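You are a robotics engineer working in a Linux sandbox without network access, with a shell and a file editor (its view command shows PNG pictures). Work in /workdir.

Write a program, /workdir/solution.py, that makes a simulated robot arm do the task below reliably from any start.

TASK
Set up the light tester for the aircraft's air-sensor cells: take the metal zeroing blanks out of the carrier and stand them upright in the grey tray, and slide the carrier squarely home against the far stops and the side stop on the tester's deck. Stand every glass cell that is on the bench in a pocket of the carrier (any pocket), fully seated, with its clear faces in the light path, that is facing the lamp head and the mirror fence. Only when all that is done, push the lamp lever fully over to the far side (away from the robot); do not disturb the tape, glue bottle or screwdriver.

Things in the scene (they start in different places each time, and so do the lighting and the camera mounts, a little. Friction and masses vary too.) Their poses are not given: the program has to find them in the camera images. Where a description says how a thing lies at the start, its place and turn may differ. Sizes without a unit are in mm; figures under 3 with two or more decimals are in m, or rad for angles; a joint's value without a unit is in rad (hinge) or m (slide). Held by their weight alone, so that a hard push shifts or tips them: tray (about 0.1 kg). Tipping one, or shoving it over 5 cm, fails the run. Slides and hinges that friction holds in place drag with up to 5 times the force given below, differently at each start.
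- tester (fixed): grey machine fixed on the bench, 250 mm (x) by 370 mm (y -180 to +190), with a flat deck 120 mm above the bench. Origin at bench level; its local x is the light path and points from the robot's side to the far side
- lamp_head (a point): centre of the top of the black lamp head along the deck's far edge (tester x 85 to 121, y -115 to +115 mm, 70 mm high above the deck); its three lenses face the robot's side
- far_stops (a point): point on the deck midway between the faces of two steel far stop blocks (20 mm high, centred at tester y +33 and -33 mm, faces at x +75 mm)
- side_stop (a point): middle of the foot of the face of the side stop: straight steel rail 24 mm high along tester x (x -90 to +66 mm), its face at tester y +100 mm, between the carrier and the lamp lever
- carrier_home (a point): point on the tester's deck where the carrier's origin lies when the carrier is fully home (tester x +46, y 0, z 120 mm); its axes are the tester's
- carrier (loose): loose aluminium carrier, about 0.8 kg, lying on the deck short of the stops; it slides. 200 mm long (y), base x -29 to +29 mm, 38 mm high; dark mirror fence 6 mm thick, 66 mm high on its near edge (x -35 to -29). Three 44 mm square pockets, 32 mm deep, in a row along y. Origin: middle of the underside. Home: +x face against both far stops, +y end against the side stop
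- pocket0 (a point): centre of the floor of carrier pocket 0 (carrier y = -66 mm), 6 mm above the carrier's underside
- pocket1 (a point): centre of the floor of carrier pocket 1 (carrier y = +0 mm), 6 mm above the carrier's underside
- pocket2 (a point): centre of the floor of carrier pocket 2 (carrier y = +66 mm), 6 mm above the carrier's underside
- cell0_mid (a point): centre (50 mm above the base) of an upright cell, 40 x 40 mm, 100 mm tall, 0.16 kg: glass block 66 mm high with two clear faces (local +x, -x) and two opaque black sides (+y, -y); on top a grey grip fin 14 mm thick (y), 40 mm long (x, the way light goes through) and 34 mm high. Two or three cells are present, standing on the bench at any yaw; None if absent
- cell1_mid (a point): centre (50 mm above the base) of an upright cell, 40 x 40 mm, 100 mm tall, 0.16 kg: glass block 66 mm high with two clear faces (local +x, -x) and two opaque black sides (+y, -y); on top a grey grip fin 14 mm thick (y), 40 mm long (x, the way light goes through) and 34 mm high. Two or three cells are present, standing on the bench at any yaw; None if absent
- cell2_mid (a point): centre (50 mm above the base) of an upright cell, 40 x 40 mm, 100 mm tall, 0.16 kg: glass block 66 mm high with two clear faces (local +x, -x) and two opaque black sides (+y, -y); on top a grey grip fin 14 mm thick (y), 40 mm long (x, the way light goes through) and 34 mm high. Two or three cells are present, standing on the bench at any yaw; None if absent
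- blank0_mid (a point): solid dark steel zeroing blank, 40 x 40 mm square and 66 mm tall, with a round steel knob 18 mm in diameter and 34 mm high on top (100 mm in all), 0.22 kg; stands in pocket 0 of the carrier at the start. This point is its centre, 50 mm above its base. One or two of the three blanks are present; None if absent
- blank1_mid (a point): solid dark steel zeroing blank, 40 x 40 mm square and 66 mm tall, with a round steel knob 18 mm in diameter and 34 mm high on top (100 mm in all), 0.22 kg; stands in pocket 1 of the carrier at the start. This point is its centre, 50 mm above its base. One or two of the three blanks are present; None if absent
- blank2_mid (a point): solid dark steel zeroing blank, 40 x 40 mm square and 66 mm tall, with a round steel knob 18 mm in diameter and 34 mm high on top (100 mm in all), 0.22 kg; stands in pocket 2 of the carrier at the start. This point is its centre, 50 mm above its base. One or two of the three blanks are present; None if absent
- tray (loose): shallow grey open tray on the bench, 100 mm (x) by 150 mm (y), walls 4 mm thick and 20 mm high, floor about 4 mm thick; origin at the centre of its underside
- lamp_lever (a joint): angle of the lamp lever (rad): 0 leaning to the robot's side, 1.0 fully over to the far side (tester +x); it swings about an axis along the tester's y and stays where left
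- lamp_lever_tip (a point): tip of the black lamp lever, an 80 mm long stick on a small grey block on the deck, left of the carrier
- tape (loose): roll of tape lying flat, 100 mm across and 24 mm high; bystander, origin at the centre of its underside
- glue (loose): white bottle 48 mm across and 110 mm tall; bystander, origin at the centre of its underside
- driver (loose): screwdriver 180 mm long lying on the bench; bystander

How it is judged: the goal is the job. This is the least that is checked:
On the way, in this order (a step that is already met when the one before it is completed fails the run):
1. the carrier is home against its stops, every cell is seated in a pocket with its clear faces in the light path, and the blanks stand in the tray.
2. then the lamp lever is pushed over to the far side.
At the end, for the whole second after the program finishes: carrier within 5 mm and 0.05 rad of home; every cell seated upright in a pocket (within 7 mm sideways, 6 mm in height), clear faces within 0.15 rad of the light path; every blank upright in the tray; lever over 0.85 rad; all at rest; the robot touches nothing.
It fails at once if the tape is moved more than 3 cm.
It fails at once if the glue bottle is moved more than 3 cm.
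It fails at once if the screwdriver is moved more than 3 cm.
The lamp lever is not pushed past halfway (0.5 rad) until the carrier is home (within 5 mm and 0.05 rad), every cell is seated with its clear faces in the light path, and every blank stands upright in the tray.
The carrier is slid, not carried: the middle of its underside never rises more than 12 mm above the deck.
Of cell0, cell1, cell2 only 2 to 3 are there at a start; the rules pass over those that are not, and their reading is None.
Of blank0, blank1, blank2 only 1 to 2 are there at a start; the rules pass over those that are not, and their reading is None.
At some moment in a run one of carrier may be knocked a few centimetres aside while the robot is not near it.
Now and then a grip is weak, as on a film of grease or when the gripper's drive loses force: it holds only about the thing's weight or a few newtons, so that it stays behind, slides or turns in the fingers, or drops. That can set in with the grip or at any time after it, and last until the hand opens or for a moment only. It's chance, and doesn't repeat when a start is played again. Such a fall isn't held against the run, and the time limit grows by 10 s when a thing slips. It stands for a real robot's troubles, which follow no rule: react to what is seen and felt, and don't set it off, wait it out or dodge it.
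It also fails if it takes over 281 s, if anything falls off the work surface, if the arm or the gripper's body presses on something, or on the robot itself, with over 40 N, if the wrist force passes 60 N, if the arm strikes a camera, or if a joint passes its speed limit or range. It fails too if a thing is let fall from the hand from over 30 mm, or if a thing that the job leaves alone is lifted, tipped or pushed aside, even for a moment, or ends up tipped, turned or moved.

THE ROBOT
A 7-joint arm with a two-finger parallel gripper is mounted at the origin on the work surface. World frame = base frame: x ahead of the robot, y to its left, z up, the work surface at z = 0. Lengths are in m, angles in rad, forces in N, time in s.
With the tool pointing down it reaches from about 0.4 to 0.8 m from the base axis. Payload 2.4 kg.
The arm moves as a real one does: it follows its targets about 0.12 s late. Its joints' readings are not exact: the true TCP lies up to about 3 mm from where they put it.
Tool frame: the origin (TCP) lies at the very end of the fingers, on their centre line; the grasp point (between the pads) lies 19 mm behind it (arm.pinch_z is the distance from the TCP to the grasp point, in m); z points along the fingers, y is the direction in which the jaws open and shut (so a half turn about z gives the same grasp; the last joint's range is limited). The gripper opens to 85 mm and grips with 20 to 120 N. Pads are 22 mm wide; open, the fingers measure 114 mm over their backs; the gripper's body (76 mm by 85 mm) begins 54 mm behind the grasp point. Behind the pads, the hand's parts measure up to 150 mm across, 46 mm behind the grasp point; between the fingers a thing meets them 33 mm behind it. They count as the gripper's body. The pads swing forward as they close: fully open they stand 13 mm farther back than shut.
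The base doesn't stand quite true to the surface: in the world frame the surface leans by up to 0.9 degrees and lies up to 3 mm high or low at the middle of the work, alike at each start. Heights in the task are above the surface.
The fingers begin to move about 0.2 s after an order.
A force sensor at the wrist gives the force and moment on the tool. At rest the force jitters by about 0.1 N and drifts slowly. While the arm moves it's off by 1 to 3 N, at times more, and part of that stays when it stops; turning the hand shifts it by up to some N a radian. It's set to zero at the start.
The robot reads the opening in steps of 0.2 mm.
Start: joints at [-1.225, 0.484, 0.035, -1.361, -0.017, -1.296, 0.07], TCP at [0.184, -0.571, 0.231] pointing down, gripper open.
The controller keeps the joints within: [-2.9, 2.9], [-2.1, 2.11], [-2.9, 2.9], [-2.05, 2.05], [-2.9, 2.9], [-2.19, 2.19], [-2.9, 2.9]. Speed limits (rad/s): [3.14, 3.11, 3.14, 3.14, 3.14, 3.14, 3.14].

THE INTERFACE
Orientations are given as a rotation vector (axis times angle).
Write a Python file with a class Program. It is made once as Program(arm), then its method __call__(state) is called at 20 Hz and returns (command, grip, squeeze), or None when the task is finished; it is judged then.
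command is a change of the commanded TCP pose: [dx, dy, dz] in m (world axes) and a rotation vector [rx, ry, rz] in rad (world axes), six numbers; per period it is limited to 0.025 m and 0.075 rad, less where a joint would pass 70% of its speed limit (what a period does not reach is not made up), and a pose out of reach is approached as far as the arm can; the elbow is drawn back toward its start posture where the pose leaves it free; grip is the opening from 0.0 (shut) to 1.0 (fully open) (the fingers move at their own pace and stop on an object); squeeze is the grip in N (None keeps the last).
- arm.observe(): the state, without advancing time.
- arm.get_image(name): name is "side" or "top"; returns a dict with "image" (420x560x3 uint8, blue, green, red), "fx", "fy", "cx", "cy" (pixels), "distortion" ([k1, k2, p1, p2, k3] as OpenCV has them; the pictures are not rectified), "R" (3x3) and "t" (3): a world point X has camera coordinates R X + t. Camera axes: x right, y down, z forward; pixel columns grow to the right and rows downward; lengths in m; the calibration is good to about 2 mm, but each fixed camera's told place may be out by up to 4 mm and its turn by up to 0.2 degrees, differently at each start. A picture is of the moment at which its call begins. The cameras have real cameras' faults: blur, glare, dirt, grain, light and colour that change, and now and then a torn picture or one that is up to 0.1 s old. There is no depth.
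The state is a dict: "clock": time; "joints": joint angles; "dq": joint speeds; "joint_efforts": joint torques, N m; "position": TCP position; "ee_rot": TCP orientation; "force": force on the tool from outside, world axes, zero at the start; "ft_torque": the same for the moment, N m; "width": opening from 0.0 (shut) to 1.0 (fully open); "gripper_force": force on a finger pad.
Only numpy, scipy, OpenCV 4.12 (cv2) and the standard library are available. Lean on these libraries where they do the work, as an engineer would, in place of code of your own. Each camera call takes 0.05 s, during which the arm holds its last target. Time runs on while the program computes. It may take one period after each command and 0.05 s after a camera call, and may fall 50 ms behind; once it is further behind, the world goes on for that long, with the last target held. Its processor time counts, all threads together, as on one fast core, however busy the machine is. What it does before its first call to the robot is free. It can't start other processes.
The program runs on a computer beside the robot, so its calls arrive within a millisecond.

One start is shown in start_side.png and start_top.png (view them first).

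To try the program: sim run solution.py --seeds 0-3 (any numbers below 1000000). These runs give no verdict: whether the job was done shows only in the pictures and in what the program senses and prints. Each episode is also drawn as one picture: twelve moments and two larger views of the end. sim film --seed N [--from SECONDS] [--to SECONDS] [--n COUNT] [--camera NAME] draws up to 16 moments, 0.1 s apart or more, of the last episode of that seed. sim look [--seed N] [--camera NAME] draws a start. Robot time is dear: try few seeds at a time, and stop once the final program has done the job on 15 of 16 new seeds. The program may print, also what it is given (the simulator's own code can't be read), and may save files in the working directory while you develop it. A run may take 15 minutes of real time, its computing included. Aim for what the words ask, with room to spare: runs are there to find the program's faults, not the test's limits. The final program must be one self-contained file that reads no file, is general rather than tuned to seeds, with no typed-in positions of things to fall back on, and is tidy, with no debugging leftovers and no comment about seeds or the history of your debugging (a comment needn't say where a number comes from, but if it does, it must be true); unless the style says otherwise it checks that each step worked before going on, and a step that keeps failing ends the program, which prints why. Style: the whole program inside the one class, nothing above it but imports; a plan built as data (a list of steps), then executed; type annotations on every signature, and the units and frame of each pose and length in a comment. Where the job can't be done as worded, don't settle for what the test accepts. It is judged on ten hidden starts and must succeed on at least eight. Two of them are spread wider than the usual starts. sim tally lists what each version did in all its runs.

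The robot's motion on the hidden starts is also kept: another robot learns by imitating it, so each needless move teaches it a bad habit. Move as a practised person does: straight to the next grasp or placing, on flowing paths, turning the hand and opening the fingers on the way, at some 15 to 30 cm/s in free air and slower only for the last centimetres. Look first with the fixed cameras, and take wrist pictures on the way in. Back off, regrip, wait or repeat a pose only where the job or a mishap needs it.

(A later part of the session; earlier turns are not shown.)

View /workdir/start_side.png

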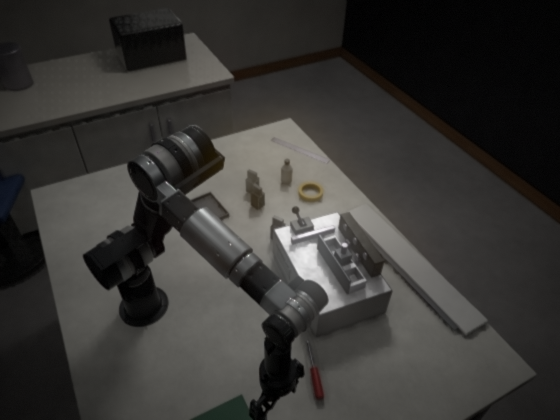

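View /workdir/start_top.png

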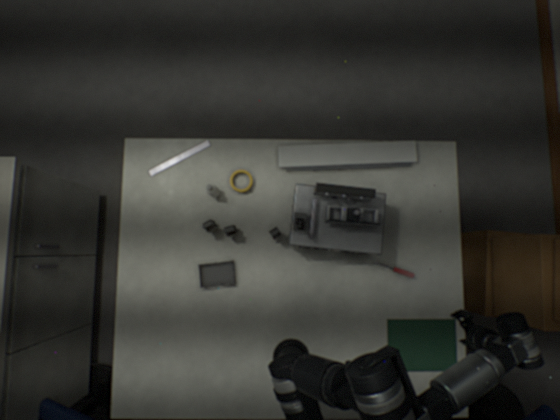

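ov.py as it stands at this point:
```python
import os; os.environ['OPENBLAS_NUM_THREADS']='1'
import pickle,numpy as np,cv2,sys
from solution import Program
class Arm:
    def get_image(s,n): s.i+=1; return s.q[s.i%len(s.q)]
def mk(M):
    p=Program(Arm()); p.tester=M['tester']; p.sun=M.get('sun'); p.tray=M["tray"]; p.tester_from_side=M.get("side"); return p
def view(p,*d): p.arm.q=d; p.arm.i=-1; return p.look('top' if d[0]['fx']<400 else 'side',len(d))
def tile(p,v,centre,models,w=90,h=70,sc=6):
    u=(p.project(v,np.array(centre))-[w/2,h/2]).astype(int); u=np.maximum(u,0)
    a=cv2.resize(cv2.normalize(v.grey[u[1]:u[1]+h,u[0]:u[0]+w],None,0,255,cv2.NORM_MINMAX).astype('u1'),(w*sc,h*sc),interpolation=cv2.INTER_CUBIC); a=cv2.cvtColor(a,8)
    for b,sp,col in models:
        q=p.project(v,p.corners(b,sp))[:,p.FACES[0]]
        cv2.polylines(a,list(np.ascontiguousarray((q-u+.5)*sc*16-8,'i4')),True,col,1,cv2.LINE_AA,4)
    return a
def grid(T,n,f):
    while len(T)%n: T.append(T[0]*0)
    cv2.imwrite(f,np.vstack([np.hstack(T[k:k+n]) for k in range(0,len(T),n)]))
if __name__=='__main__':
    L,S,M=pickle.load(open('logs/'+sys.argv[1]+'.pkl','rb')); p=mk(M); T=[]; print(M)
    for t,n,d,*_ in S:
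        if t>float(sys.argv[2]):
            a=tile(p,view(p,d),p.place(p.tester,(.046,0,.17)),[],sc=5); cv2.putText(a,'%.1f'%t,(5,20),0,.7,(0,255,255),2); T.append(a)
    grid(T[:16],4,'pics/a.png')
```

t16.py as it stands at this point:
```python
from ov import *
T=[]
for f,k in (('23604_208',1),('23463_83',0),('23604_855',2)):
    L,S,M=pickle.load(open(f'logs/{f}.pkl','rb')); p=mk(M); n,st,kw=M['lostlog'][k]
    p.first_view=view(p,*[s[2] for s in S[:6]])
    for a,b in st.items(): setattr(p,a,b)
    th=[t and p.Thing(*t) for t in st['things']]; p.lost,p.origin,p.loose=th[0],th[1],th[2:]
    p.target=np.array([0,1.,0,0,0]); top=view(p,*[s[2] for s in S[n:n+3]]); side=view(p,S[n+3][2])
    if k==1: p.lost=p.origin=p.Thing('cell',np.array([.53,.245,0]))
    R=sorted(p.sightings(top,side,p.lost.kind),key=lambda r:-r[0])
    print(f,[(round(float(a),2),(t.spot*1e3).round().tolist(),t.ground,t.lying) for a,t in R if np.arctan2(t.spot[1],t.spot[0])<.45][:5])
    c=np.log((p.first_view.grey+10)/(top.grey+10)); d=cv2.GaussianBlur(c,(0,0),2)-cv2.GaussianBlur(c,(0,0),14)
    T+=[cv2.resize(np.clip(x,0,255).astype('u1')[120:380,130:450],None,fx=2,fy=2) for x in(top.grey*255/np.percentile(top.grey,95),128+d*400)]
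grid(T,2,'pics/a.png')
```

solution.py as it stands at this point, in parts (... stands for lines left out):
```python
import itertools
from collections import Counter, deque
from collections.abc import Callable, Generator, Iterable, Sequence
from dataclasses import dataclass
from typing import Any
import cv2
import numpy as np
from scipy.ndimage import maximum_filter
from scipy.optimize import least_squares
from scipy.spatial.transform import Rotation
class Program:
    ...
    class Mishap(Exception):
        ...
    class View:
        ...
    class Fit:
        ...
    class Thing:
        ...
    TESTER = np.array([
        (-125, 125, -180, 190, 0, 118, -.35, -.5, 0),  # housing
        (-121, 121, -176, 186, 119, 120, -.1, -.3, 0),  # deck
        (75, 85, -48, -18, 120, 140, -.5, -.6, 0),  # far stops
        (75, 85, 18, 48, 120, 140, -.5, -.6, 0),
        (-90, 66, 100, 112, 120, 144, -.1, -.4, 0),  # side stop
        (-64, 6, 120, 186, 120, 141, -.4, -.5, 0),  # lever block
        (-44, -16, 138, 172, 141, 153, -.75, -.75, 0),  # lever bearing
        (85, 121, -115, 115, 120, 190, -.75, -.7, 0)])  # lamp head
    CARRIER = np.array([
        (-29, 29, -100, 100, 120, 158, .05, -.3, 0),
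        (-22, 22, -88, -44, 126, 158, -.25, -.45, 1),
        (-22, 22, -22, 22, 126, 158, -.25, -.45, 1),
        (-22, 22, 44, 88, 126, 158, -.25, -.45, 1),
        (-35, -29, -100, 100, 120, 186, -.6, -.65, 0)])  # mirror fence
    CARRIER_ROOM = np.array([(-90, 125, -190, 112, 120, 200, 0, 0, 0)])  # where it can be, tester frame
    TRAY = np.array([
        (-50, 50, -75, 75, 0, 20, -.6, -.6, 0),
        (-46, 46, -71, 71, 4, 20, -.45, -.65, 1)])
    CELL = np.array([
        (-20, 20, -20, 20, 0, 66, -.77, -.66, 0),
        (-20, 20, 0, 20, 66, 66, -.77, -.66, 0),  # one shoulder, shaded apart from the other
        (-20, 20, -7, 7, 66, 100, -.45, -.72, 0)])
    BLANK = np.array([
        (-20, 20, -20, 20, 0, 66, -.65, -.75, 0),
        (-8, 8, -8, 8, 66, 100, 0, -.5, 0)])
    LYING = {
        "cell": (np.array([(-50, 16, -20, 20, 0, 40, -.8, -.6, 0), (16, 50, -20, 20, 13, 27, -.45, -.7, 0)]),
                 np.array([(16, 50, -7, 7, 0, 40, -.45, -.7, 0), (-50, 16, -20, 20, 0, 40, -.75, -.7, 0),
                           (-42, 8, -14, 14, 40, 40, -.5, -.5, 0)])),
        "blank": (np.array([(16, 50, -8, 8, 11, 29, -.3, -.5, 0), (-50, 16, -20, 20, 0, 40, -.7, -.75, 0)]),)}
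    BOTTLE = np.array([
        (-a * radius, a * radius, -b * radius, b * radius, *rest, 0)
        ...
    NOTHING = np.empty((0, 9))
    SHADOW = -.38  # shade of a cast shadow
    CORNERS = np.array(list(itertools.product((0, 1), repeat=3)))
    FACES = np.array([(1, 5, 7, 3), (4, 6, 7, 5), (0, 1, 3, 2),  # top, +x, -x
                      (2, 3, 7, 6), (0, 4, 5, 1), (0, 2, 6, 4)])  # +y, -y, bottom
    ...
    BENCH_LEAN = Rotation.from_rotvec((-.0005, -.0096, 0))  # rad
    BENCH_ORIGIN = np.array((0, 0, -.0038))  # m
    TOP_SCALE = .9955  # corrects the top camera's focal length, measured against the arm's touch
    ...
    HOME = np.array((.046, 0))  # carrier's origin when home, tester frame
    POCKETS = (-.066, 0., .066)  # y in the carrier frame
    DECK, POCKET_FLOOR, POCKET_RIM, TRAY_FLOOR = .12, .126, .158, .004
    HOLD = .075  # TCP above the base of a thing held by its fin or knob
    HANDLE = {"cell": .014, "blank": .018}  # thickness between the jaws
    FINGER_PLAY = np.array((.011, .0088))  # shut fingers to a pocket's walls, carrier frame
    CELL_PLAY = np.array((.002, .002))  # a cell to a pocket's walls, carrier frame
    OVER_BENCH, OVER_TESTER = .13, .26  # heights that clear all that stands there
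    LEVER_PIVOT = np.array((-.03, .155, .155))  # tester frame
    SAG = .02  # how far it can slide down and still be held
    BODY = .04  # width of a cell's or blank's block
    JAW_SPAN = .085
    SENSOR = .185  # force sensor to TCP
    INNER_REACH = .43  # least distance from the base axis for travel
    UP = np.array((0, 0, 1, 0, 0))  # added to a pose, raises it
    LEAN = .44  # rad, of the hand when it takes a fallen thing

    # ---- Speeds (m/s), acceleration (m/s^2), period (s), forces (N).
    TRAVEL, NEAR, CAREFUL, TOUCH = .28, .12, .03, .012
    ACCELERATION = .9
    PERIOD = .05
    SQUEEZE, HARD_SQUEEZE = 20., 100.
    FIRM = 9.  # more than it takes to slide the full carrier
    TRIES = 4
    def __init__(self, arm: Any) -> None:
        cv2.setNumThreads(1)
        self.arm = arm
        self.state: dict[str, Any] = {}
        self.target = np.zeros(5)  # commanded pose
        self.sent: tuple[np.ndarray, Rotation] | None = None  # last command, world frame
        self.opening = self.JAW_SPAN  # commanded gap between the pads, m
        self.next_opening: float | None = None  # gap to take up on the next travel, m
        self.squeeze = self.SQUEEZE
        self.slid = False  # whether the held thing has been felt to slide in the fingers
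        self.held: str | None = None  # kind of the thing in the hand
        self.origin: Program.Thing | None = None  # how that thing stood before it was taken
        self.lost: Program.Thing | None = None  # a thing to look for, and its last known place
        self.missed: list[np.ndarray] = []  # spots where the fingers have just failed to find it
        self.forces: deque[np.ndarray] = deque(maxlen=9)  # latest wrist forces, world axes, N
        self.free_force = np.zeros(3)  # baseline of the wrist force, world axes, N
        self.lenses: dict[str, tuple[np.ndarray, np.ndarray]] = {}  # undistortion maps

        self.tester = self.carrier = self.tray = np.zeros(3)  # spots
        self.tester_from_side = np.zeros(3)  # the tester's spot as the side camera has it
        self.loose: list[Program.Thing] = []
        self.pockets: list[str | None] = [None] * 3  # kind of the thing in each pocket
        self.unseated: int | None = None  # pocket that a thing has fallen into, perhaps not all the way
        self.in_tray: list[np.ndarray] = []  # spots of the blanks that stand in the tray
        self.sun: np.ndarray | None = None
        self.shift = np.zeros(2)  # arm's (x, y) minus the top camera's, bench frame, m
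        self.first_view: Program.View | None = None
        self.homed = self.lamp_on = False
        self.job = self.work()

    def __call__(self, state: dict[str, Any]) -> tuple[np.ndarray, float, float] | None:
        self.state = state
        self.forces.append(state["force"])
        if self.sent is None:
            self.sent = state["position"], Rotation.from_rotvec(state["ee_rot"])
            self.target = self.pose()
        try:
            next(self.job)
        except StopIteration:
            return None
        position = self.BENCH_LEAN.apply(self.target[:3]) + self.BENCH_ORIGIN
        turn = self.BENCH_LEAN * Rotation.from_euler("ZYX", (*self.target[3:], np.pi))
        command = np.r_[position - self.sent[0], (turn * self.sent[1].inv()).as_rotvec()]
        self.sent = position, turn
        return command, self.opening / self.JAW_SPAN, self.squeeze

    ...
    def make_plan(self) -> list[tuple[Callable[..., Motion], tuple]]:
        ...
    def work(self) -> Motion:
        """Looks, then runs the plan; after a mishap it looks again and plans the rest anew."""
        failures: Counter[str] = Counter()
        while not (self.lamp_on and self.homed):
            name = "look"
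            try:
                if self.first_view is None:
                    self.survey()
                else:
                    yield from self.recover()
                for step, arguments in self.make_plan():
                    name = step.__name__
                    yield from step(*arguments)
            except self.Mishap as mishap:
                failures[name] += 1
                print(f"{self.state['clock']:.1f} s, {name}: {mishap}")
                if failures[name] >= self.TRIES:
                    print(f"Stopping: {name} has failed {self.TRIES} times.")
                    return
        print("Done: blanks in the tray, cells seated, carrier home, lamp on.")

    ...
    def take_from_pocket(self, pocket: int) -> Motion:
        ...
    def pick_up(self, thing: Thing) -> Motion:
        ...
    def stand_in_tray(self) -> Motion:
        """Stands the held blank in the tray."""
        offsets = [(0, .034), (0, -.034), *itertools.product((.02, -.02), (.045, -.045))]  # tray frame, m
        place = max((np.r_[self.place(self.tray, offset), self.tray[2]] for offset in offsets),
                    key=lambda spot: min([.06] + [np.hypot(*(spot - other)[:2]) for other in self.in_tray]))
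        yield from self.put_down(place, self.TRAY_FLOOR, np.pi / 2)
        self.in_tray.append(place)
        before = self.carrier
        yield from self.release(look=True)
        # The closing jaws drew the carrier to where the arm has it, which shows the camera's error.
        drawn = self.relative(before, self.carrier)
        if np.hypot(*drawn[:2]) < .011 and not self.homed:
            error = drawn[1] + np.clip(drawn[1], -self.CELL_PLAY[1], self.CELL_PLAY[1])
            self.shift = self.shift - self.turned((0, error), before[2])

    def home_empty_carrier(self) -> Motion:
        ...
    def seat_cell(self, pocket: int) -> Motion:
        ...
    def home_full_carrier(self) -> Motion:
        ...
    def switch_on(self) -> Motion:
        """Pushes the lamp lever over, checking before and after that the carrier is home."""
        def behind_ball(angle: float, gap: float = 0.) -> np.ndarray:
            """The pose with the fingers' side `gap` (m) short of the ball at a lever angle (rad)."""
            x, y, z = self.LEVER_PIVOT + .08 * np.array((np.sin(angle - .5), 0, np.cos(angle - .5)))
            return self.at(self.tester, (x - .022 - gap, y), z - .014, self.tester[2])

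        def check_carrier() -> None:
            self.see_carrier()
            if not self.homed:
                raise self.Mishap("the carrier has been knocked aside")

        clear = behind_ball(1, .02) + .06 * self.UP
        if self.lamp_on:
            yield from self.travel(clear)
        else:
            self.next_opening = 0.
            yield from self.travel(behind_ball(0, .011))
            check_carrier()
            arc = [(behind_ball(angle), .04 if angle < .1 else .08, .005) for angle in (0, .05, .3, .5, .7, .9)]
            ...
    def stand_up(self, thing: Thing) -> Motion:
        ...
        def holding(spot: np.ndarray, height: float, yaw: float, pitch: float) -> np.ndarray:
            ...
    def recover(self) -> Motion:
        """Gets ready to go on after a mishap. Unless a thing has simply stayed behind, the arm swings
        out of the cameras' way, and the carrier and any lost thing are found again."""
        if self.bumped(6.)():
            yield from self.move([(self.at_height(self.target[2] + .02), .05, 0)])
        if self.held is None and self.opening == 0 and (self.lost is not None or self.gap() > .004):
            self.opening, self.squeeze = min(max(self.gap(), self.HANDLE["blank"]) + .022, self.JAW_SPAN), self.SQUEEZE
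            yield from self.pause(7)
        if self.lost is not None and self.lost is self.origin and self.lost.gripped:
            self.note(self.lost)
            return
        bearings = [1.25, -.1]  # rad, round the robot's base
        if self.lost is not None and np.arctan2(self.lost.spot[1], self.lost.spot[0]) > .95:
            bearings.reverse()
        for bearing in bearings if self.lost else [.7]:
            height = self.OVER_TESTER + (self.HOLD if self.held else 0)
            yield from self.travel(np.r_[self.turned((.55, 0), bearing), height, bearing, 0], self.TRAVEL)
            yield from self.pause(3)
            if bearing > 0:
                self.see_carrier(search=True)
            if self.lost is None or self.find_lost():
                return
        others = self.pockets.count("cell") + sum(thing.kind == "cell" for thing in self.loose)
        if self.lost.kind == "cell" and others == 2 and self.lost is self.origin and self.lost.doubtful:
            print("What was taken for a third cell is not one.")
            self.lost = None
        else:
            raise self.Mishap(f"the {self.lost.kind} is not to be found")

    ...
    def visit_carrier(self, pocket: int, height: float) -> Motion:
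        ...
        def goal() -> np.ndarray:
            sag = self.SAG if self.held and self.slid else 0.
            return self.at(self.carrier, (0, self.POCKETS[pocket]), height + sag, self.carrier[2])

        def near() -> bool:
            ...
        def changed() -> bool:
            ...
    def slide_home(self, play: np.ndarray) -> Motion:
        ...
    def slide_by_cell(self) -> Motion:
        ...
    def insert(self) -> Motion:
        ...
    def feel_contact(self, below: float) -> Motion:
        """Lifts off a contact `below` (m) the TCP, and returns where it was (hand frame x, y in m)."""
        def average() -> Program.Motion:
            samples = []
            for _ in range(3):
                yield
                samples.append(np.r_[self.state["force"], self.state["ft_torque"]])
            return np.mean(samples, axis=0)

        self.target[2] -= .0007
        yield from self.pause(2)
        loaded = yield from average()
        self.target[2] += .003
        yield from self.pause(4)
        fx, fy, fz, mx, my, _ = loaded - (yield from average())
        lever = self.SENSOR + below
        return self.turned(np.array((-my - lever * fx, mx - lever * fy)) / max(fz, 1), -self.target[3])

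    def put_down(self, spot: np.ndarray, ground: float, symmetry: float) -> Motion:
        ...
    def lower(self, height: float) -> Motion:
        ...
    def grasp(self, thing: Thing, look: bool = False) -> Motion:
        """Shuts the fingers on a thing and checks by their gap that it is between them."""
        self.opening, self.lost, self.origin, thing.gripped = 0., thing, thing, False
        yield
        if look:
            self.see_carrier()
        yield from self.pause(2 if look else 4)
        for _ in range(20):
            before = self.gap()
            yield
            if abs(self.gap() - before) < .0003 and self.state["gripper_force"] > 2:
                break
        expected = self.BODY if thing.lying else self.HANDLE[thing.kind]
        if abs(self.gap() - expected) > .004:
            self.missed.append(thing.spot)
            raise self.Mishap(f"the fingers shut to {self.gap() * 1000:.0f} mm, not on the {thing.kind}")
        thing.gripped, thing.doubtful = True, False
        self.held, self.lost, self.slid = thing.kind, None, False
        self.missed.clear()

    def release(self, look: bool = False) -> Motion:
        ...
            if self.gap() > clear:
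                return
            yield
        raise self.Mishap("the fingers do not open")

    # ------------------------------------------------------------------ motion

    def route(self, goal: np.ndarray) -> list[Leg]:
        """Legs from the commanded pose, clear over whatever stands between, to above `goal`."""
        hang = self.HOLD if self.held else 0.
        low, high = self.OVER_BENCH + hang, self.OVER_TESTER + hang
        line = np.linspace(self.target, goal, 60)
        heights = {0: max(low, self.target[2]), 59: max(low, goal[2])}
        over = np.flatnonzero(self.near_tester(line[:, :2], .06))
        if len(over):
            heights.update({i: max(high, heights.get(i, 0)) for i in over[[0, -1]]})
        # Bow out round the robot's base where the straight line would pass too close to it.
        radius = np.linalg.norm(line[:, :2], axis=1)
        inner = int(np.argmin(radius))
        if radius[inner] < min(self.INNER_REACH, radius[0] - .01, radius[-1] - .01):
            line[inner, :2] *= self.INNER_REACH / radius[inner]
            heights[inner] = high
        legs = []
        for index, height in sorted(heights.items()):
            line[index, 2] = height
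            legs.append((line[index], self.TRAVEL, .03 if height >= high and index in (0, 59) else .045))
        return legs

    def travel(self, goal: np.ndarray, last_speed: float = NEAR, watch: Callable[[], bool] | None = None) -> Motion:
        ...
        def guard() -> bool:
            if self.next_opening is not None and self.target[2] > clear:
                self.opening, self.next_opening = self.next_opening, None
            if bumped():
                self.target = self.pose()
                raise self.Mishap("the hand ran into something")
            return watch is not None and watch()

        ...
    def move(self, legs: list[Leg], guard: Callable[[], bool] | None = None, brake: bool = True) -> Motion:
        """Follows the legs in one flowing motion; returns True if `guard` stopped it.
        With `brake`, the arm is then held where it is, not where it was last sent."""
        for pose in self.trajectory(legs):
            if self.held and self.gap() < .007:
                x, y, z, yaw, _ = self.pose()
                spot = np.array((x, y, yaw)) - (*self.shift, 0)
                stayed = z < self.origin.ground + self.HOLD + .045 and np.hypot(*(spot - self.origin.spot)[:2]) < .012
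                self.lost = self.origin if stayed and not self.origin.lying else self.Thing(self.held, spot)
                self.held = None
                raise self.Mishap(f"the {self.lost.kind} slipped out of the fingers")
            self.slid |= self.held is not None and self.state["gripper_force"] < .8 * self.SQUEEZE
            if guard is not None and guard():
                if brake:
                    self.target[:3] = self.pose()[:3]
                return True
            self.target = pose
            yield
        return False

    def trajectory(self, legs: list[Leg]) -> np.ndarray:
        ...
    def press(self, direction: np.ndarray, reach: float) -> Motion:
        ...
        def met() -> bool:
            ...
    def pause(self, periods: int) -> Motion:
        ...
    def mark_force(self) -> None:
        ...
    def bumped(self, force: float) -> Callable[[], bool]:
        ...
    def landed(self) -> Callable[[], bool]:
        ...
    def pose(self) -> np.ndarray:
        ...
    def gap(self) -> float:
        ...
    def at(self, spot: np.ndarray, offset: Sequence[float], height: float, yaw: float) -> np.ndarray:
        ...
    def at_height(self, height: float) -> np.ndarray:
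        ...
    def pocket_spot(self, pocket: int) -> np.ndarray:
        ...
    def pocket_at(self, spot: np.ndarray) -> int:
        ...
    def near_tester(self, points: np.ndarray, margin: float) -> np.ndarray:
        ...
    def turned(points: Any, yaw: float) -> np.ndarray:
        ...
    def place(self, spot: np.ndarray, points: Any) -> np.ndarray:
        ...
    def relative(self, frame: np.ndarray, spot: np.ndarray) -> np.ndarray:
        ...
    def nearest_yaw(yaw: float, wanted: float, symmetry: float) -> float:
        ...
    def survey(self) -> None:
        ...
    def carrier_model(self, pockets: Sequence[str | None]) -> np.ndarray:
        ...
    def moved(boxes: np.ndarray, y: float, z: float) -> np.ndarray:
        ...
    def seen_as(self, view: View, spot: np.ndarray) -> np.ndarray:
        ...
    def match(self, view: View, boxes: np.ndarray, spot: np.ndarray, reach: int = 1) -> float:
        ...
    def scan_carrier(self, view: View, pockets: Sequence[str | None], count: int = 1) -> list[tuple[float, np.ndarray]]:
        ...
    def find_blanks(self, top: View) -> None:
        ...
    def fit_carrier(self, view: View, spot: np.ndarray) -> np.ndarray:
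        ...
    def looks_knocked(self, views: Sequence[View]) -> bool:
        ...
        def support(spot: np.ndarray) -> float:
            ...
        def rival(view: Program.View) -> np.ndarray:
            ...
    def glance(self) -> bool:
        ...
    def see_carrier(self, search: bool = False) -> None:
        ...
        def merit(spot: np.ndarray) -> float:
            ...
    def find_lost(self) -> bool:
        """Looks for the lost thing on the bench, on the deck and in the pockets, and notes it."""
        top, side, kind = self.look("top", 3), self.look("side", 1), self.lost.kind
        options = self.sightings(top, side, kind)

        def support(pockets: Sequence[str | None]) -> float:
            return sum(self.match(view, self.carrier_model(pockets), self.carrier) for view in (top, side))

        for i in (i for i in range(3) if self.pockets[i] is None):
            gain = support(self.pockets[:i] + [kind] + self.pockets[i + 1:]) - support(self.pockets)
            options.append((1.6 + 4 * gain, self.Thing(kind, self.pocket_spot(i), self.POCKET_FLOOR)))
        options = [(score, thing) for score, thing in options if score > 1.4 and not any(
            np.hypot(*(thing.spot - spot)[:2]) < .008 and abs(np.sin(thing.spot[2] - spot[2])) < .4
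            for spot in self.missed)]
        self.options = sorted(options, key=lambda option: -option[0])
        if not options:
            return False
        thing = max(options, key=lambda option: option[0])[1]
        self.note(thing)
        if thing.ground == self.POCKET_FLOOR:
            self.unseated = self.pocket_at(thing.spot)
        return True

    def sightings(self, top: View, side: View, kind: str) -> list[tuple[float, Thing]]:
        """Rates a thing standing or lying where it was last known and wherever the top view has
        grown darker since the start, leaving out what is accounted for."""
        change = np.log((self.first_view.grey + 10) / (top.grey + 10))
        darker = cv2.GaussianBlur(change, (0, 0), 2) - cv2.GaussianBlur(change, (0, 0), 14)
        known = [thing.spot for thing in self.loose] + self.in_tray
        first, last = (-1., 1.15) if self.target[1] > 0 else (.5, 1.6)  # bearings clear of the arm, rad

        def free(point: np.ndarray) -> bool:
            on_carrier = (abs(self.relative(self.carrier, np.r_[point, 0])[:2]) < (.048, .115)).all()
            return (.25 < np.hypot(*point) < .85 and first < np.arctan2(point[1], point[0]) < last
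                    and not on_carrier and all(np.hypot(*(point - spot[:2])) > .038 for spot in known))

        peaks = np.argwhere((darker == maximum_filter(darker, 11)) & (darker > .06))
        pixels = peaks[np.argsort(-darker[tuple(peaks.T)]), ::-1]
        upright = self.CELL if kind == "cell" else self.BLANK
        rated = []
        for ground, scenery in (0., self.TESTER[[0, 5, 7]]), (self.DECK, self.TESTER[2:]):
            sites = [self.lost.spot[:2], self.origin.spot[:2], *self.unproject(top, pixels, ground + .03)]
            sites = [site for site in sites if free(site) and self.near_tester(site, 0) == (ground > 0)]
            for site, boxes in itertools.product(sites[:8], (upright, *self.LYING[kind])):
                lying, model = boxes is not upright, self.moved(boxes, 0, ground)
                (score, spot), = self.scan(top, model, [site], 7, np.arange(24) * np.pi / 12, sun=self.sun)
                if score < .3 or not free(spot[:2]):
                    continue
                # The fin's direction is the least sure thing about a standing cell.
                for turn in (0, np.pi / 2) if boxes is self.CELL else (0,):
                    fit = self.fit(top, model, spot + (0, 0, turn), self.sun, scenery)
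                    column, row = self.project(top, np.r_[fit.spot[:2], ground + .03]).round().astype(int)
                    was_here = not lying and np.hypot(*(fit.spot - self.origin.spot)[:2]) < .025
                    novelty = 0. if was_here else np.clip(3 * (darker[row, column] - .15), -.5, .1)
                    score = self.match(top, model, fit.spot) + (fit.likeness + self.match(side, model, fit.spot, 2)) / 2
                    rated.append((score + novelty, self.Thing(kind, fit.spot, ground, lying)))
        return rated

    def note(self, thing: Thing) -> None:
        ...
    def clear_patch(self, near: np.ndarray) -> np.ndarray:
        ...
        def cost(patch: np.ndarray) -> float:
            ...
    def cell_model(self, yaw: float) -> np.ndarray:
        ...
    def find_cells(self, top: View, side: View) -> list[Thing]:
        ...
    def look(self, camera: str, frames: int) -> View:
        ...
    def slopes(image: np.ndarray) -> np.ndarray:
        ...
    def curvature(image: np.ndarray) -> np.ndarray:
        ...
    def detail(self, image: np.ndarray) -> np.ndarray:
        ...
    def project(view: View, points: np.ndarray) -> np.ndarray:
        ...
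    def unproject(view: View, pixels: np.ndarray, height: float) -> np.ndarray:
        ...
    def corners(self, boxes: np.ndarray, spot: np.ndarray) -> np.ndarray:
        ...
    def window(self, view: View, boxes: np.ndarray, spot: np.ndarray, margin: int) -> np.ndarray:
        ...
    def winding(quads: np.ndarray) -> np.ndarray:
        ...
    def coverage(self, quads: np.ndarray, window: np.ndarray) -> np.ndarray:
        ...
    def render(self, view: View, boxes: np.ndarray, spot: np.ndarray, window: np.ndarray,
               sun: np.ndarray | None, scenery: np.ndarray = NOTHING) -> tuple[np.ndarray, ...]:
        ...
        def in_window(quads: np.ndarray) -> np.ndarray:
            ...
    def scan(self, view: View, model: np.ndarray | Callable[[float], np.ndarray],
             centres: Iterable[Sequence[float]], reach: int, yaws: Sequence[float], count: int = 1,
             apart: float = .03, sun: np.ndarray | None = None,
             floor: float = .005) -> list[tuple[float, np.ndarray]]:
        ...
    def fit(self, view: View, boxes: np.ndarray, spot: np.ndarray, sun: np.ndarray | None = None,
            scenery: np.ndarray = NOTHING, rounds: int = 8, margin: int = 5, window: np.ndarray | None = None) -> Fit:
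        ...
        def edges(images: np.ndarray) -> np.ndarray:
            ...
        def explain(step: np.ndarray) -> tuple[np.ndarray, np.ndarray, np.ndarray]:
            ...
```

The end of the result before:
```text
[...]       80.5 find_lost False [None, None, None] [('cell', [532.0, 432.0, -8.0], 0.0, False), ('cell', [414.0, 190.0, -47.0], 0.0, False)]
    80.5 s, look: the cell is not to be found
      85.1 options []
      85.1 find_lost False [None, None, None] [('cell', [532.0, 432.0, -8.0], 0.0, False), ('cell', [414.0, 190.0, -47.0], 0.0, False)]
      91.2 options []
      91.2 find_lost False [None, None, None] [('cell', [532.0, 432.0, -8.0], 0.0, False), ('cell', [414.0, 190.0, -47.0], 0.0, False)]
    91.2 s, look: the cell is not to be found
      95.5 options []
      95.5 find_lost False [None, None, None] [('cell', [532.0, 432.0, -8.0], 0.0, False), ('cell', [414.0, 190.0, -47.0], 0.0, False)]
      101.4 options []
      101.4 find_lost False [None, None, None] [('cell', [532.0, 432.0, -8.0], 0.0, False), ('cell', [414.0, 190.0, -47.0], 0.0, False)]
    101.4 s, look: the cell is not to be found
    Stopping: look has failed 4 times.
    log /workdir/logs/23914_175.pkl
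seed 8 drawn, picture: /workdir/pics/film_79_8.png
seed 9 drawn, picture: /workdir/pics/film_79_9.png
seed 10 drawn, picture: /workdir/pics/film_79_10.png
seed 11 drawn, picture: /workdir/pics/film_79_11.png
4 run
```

```bash
cd /workdir && cat > t16.py <<'E'
from ov import *
T=[]
for f,k in (('23914_267',1),('23914_267',2),('23914_175',0)):
    L,S,M=pickle.load(open(f'logs/{f}.pkl','rb')); p=mk(M); n,st,kw=M['lostlog'][k]
    p.first_view=view(p,*[s[2] for s in S[:6]])
    for a,b in st.items(): setattr(p,a,b)
    th=[t and p.Thing(*t) for t in st['things']]; p.lost,p.origin,p.loose=th[0],th[1],th[2:]
    top=view(p,*[s[2] for s in S[n:n+3]]); side=view(p,S[n+3][2])
    R=sorted(p.sightings(top,side,p.lost.kind),key=lambda r:-r[0])
    print(f,p.lost,[(round(float(a),2),(t.spot*1e3).round().tolist(),t.ground,t.lying) for a,t in R][:5])
    c=np.log((p.first_view.grey+10)/(top.grey+10)); d=cv2.GaussianBlur(c,(0,0),2)-cv2.GaussianBlur(c,(0,0),14)
    T+=[cv2.resize(np.clip(x,0,255).astype('u1')[130:400,100:480],None,fx=1.7,fy=1.7) for x in(top.grey*255/np.percentile(top.grey,95),128+d*400)]
grid(T,2,'pics/a.png')
E
python3 t16.py
```

View /workdir/pics/a.png

```text
23914_267 Program.Thing(kind='blank', spot=array([ 0.30844536, -0.606021  ,  0.47079633]), ground=0.0, lying=False, gripped=False, doubtful=False) [(1.27, [350.0, 381.0, 4694.0], 0.0, True), (1.24, [292.0, 416.0, 3074.0], 0.0, True), (1.15, [607.0, -156.0, 1583.0], 0.12, True), (1.07, [356.0, -188.0, -137.0], 0.0, False), (1.05, [392.0, -284.0, 2959.0], 0.0, True)]
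23914_267 Program.Thing(kind='blank', spot=array([ 0.30844536, -0.606021  ,  0.47079633]), ground=0.0, lying=False, gripped=False, doubtful=False) []
23914_175 Program.Thing(kind='cell', spot=array([ 0.53863505,  0.14356813, -0.58178601]), ground=0.0, lying=False, gripped=False, doubtful=False) [(1.34, [639.0, -220.0, 1458.0], 0.0, False), (1.32, [619.0, -210.0, 4399.0], 0.12, True), (1.32, [650.0, -202.0, 1370.0], 0.0, True), (1.27, [650.0, 109.0, 6090.0], 0.0, True), (1.24, [625.0, 132.0, 5536.0], 0.0, True)]
```

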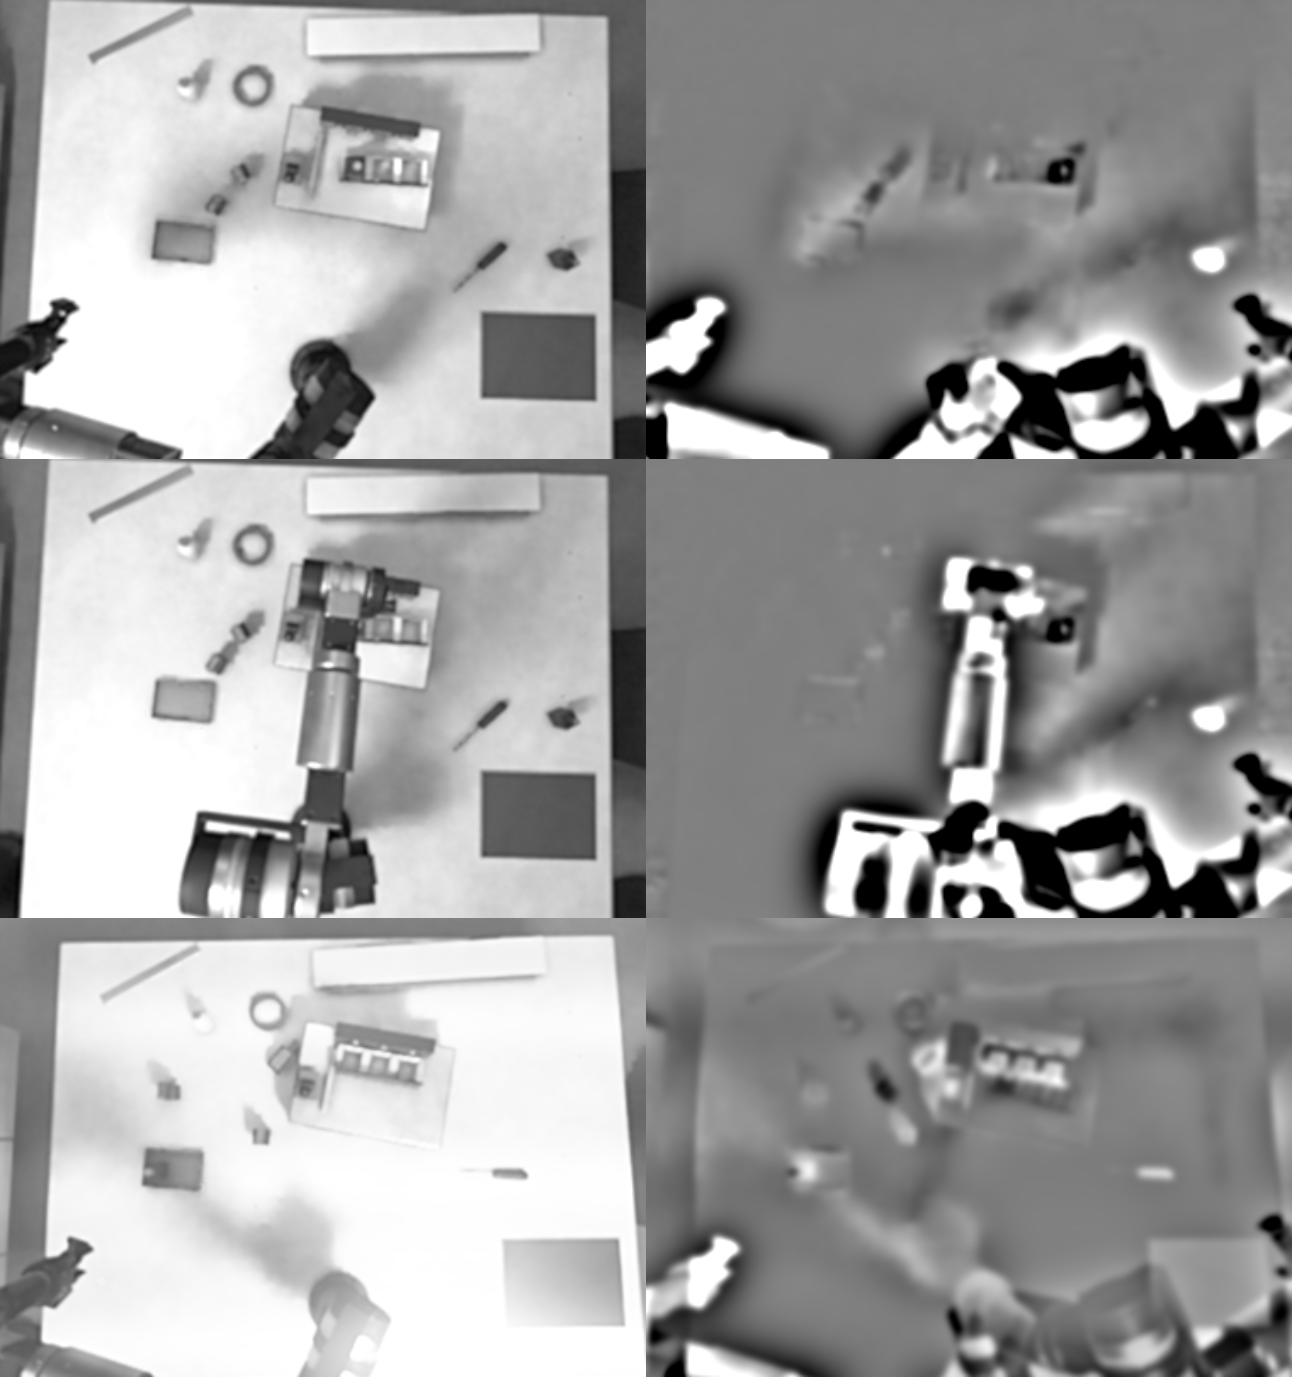

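```bash
cd /workdir && python3 - <<'E'
import pickle,glob,numpy as np
Q=[];P=[]
for f in glob.glob('logs/2*.pkl'):
    L,S,M=pickle.load(open(f,'rb'))
    for s in L[::5]:
        if abs(s['pose'][4])<.02 and abs(s['joints'][2])<.1: Q.append(s['joints']);P.append(s['position'])
Q=np.array(Q);P=np.array(P);r=np.hypot(P[:,0],P[:,1]);a=Q[:,1];b=Q[:,1]-Q[:,3]
A=np.c_[np.sin(a),np.cos(a),np.sin(b),np.cos(b),a*0+1]
for y in r,P[:,2]:
    c=np.linalg.lstsq(A,y,rcond=None)[0];print(c.round(4),(A@c-y).std())
cr=np.linalg.lstsq(A,r,rcond=None)[0];cz=c
print(Q.min(0),Q.max(0),r.min(),r.max())
g=np.array([(x,y) for x in np.arange(-1,2.1,.005) for y in np.arange(-2.05,-.05,.005) if abs(np.pi-(x-y))<2.19]);a=g[:,0];b=a-g[:,1]
A=np.c_[np.sin(a),np.cos(a),np.sin(b),np.cos(b),a*0+1];R=A@cr;Z=A@cz
for z in(.02,.075,.13,.2,.26,.3,.335,.36): m=abs(Z-z)<.002;print(z,R[m].min().round(3),R[m].max().round(3))
E
```

```text
[ 0.4296 -0.0307  0.3631  0.0195  0.0828] 0.003840393620253406
[ 0.0053  0.4564  0.0109  0.4012 -0.0756] 0.0012782723672560097
[-1.22528608 -0.00971282 -0.09956058 -2.0343765  -0.07926897 -1.63771944
 -1.54129875] [ 1.26603807  0.81682443  0.09914562 -0.87176572  0.0620391  -0.75873199
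  1.6942316 ] 0.374895790280479 0.6950761722308441
0.02 0.444 0.869
0.075 0.429 0.862
0.13 0.407 0.852
0.2 0.368 0.833
0.26 0.32 0.812
0.3 0.276 0.796
0.335 0.224 0.779
0.36 0.165 0.766
```

```bash
cd /workdir && python3 - <<'E'
import pickle,glob,numpy as np
O=pickle.load(open('data/off.pkl','rb'))
print(np.sort([np.hypot(*o['tray'][:2]) for o in O]).round(3)); print(np.sort([np.hypot(*c[:2]) for o in O for c in o['cells']]).round(3))
Q=[];P=[]
for f in glob.glob('logs/2*.pkl')+glob.glob('old/*.pkl'):
    L,S,M=pickle.load(open(f,'rb'))
    for s in L[::3]:
        if abs(s['pose'][4])<.02: Q.append(s['joints']);P.append(s['position'])
Q=np.array(Q);P=np.array(P);r=np.hypot(P[:,0],P[:,1])
from scipy.optimize import least_squares
def res(x): return (r-x[0])**2+(P[:,2]-x[1])**2-(x[2]+x[3]*np.cos(Q[:,3])+x[4]*np.sin(Q[:,3]))
o=least_squares(res,[0,-.08,.33,.33,0]);x=o.x;print(x,o.fun.std())
for z in(.02,.075,.13,.2,.26,.335):print(z,[ (x[0]+np.sqrt(max(0,x[2]+x[3]*np.cos(q)+x[4]*np.sin(q)-(z-x[1])**2))).round(3) for q in(-2.05,-.3,-.05)])
for i in np.argsort(Q[:,3])[:200:20]: print(Q[i].round(2),r[i].round(3),P[i,2].round(3))
E
```

```text
[0.432 0.442 0.465 0.469 0.473 0.474 0.484 0.49  0.502 0.506 0.511 0.512
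 0.52  0.52  0.52  0.524 0.531 0.532 0.532 0.532 0.538 0.539 0.541 0.543
 0.545 0.547 0.551 0.553 0.557 0.557 0.558 0.56  0.563 0.563 0.566 0.573
 0.578 0.593 0.594 0.596 0.6   0.6   0.615 0.628 0.633 0.639 0.644 0.713]
[0.423 0.427 0.433 0.435 0.438 0.445 0.446 0.446 0.451 0.455 0.459 0.461
 0.47  0.473 0.477 0.482 0.483 0.484 0.486 0.486 0.488 0.489 0.494 0.494
 0.5   0.515 0.529 0.529 0.536 0.541 0.541 0.542 0.542 0.543 0.545 0.546
 0.547 0.553 0.565 0.567 0.567 0.568 0.57  0.572 0.576 0.582 0.584 0.584
 0.585 0.592 0.598 0.598 0.6   0.603 0.604 0.604 0.606 0.609 0.611 0.614
 0.617 0.617 0.62  0.62  0.623 0.623 0.626 0.63  0.633 0.637 0.638 0.639
 0.641 0.642 0.643 0.643 0.643 0.644 0.649 0.651 0.653 0.655 0.656 0.666
 0.666 0.668 0.669 0.67  0.672 0.678 0.684 0.685 0.685 0.688 0.69  0.693
 0.693 0.695 0.695 0.696 0.696 0.697 0.7   0.701 0.701 0.706 0.707 0.711
 0.715 0.717 0.718 0.719 0.723]
[0.4099105  0.13715883 0.15283441 0.08578578 0.12432895] 0.005354057208358383
0.02 [np.float64(0.41), np.float64(0.839), np.float64(0.877)]
0.075 [np.float64(0.41), np.float64(0.851), np.float64(0.888)]
0.13 [np.float64(0.464), np.float64(0.855), np.float64(0.892)]
0.2 [np.float64(0.41), np.float64(0.85), np.float64(0.888)]
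0.26 [np.float64(0.41), np.float64(0.838), np.float64(0.876)]
0.335 [np.float64(0.41), np.float64(0.809), np.float64(0.849)]
[ 0.69  0.33  0.02 -2.03 -0.02 -0.77 -0.23] 0.434 0.079
[ 0.26  0.35  0.   -2.02 -0.   -0.77 -1.04] 0.438 0.076
[ 0.66  0.34  0.15 -1.99 -0.08 -0.81  0.39] 0.456 0.087
[ 0.56  0.36 -0.02 -1.98  0.   -0.79  0.7 ] 0.446 0.082
[ 0.86  0.37  0.03 -1.97 -0.03 -0.8   0.97] 0.455 0.081
[ 0.51  0.38 -0.01 -1.97 -0.   -0.79  0.51] 0.456 0.078
[ 0.28  0.25 -0.02 -1.96  0.   -0.93 -1.05] 0.437 0.137
[ 0.5   0.26  0.05 -1.95 -0.02 -0.93  0.72] 0.448 0.138
[ 0.14  0.17  0.13 -1.92 -0.03 -1.03 -0.99] 0.443 0.182
[ 0.52  0.41  0.13 -1.91 -0.08 -0.82  0.69] 0.487 0.079
```

```bash
cd /workdir && python3 - <<'E'
exec(open('ed.py').read())
rep('''        if self.sent is None:
            self.sent = state["position"], Rotation.from_rotvec(state["ee_rot"])
            self.target = self.pose()
''','''        if self.sent is None:
            self.start_from_here()
''')
rep('''        command = np.r_[position''','''        turn = self.reach_lean(position, turn) * turn
        command = np.r_[position''')
rep('''    def route(self''','''    def start_from_here(self) -> None:
        """Takes the measured pose of the resting arm as the commanded one."""
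        self.sent = self.state["position"], Rotation.from_rotvec(self.state["ee_rot"])
        self.target = self.pose()

    def reach_lean(self, position: np.ndarray, turn: Rotation) -> Rotation:
        """The slight lean of the hand that keeps the elbow within its range at a TCP position (m) and
        orientation, both in the world frame. It is none except at the edges of the arm's reach."""
        x, y, z = position - turn.apply((0, 0, self.WRIST)) - (0, 0, self.SHOULDER)
        radius, stretch = np.hypot(x, y), np.linalg.norm((x, y, z))
        allowed = np.clip(stretch, .466, np.interp(position[2], (.24, .3), (.88, .845)))
        return Rotation.from_rotvec(np.array((-y, x, 0)) * (allowed - stretch) * stretch / (radius ** 2 * self.WRIST))

    def route(self''')
rep('''    INNER_REACH =''','''    WRIST, SHOULDER = .4, .31  # about: wrist joint to TCP, shoulder joint above the base
    INNER_REACH =''')
rep('''                self.target = self.pose()
                raise self.Mishap("the hand ran''','''                self.target[:3] = self.pose()[:3]
                raise self.Mishap("the hand ran''')
rep('''            sag = self.SAG if self.held and self.slid else 0.
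            return self.at(self.carrier, (0, self.POCKETS[pocket]), height + sag, self.carrier[2])''','''            pose = self.at(self.carrier, (0, self.POCKETS[pocket]), height, self.carrier[2])
            return pose + (0, 0, self.SAG * self.slid, 0, self.skew) if self.held else pose''')
rep('''        self.missed.clear()''','''        self.skew = self.pose()[4] if abs(self.pose()[4]) > .012 else 0.
        self.missed.clear()''')
rep('''        self.held: str''','''        self.skew = 0.  # pitch of the hand at which the held thing hangs upright, rad
        self.held: str''')
rep('''        return self.turned(np.array((-my - lever * fx, mx - lever * fy)) / max(fz, 1), -self.target[3])''','''        from_sensor = np.array((-my - lever * fx, mx - lever * fy)) / max(fz, 1)
        return self.turned(from_sensor, -self.target[3]) + (self.SENSOR * self.target[4], 0)''')
rep('(.02, -.02), (.045, -.045)','(.016, -.016), (.043, -.043)')
between('''        bearings = [1.25''','''        others = self''','''        bearing = 1.45 if self.lost else .7  # rad, round the robot's base
        height = self.OVER_TESTER + (self.HOLD if self.held else 0)
        yield from self.travel(np.r_[self.turned((.55, 0), bearing), height, bearing, 0], self.TRAVEL)
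        yield from self.pause(4)
        if np.linalg.norm((self.pose() - self.target)[:3]) > .004:
            self.start_from_here()
        self.see_carrier(search=True)
        if self.lost is None or self.find_lost():
            return
''')
rep('''        first, last = (-1., 1.15) if self.target[1] > 0 else (.5, 1.6)  # bearings clear of the arm, rad
''','')
rep('first < np.arctan2(point[1], point[0]) < last','abs(np.arctan2(point[1], point[0])) < 1.3')
rep('''            options.append((1.6 + 4 * gain, self''','''            beneath = np.hypot(*(self.pocket_spot(i) - self.lost.spot)[:2]) < .025
            options.append((1.6 + 4 * gain + .3 * beneath, self''')
rep('if score > 1.4 and not any','if score > 1.5 and not any')
rep('self.HOLD + .045 and','self.HOLD + .05 and')
between('''        def check_carrier() -> None:''','''            arc = [''','''        def check_carrier(pose: np.ndarray) -> Program.Motion:
            """Looks from `pose`; slides a knocked carrier home again and comes back."""
            self.see_carrier()
            if not self.homed:
                yield from self.home_full_carrier()
                self.next_opening = 0.
                yield from self.travel(pose)
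                self.see_carrier()
            if not self.homed:
                raise self.Mishap("the carrier does not stay home")

        ready, clear = behind_ball(0, .011), behind_ball(1, .02) + .06 * self.UP
        if self.lamp_on:
            yield from self.travel(clear)
        else:
            self.next_opening = 0.
            yield from self.travel(ready)
            yield from check_carrier(ready)
''')
rep('''        check_carrier()

''','''        yield from check_carrier(clear)

''')
rep('''        while not (self.lamp_on and self.homed):''','''        while not self.finished:''')
rep('''        yield from check_carrier(clear)
''','''        yield from check_carrier(clear)
        self.finished = True
''')
rep('self.homed = self.lamp_on = False','self.homed = self.lamp_on = self.finished = False')
save()
import pickle,numpy as np
O=pickle.load(open('data/off.pkl','rb'))
for i,o in enumerate(O):
    r=np.hypot(*o['tray'][:2]);c=min(np.hypot(*c[:2]) for c in o['cells']);t=np.hypot(*o['carrier'][:2])
    if r<.45 or c<.43 or t>.66: print(i,round(r,3),round(c,3),round(t,3),(o['tester']*1e3).round())
E
cat cap.py
```

```text
25 0.442 0.545 0.598 [565. -97.  89.]
26 0.532 0.427 0.567 [552. -45.  -1.]
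32 0.432 0.63 0.576 [ 541. -149.  -72.]
33 0.6 0.423 0.618 [ 583. -151.  -96.]
import numpy as np, pickle, os, time
class Program:
    def __init__(s, arm):
        s.arm=arm
    def __call__(s, st):
        d={'st':st,'top':[],'side':[]}
        for i in range(6):
            for n in('top','side'): d[n].append(s.arm.get_image(n))
        pickle.dump(d,open('/workdir/data/cap_%d.pkl'%(time.time()*1000),'wb'))
        return None
```

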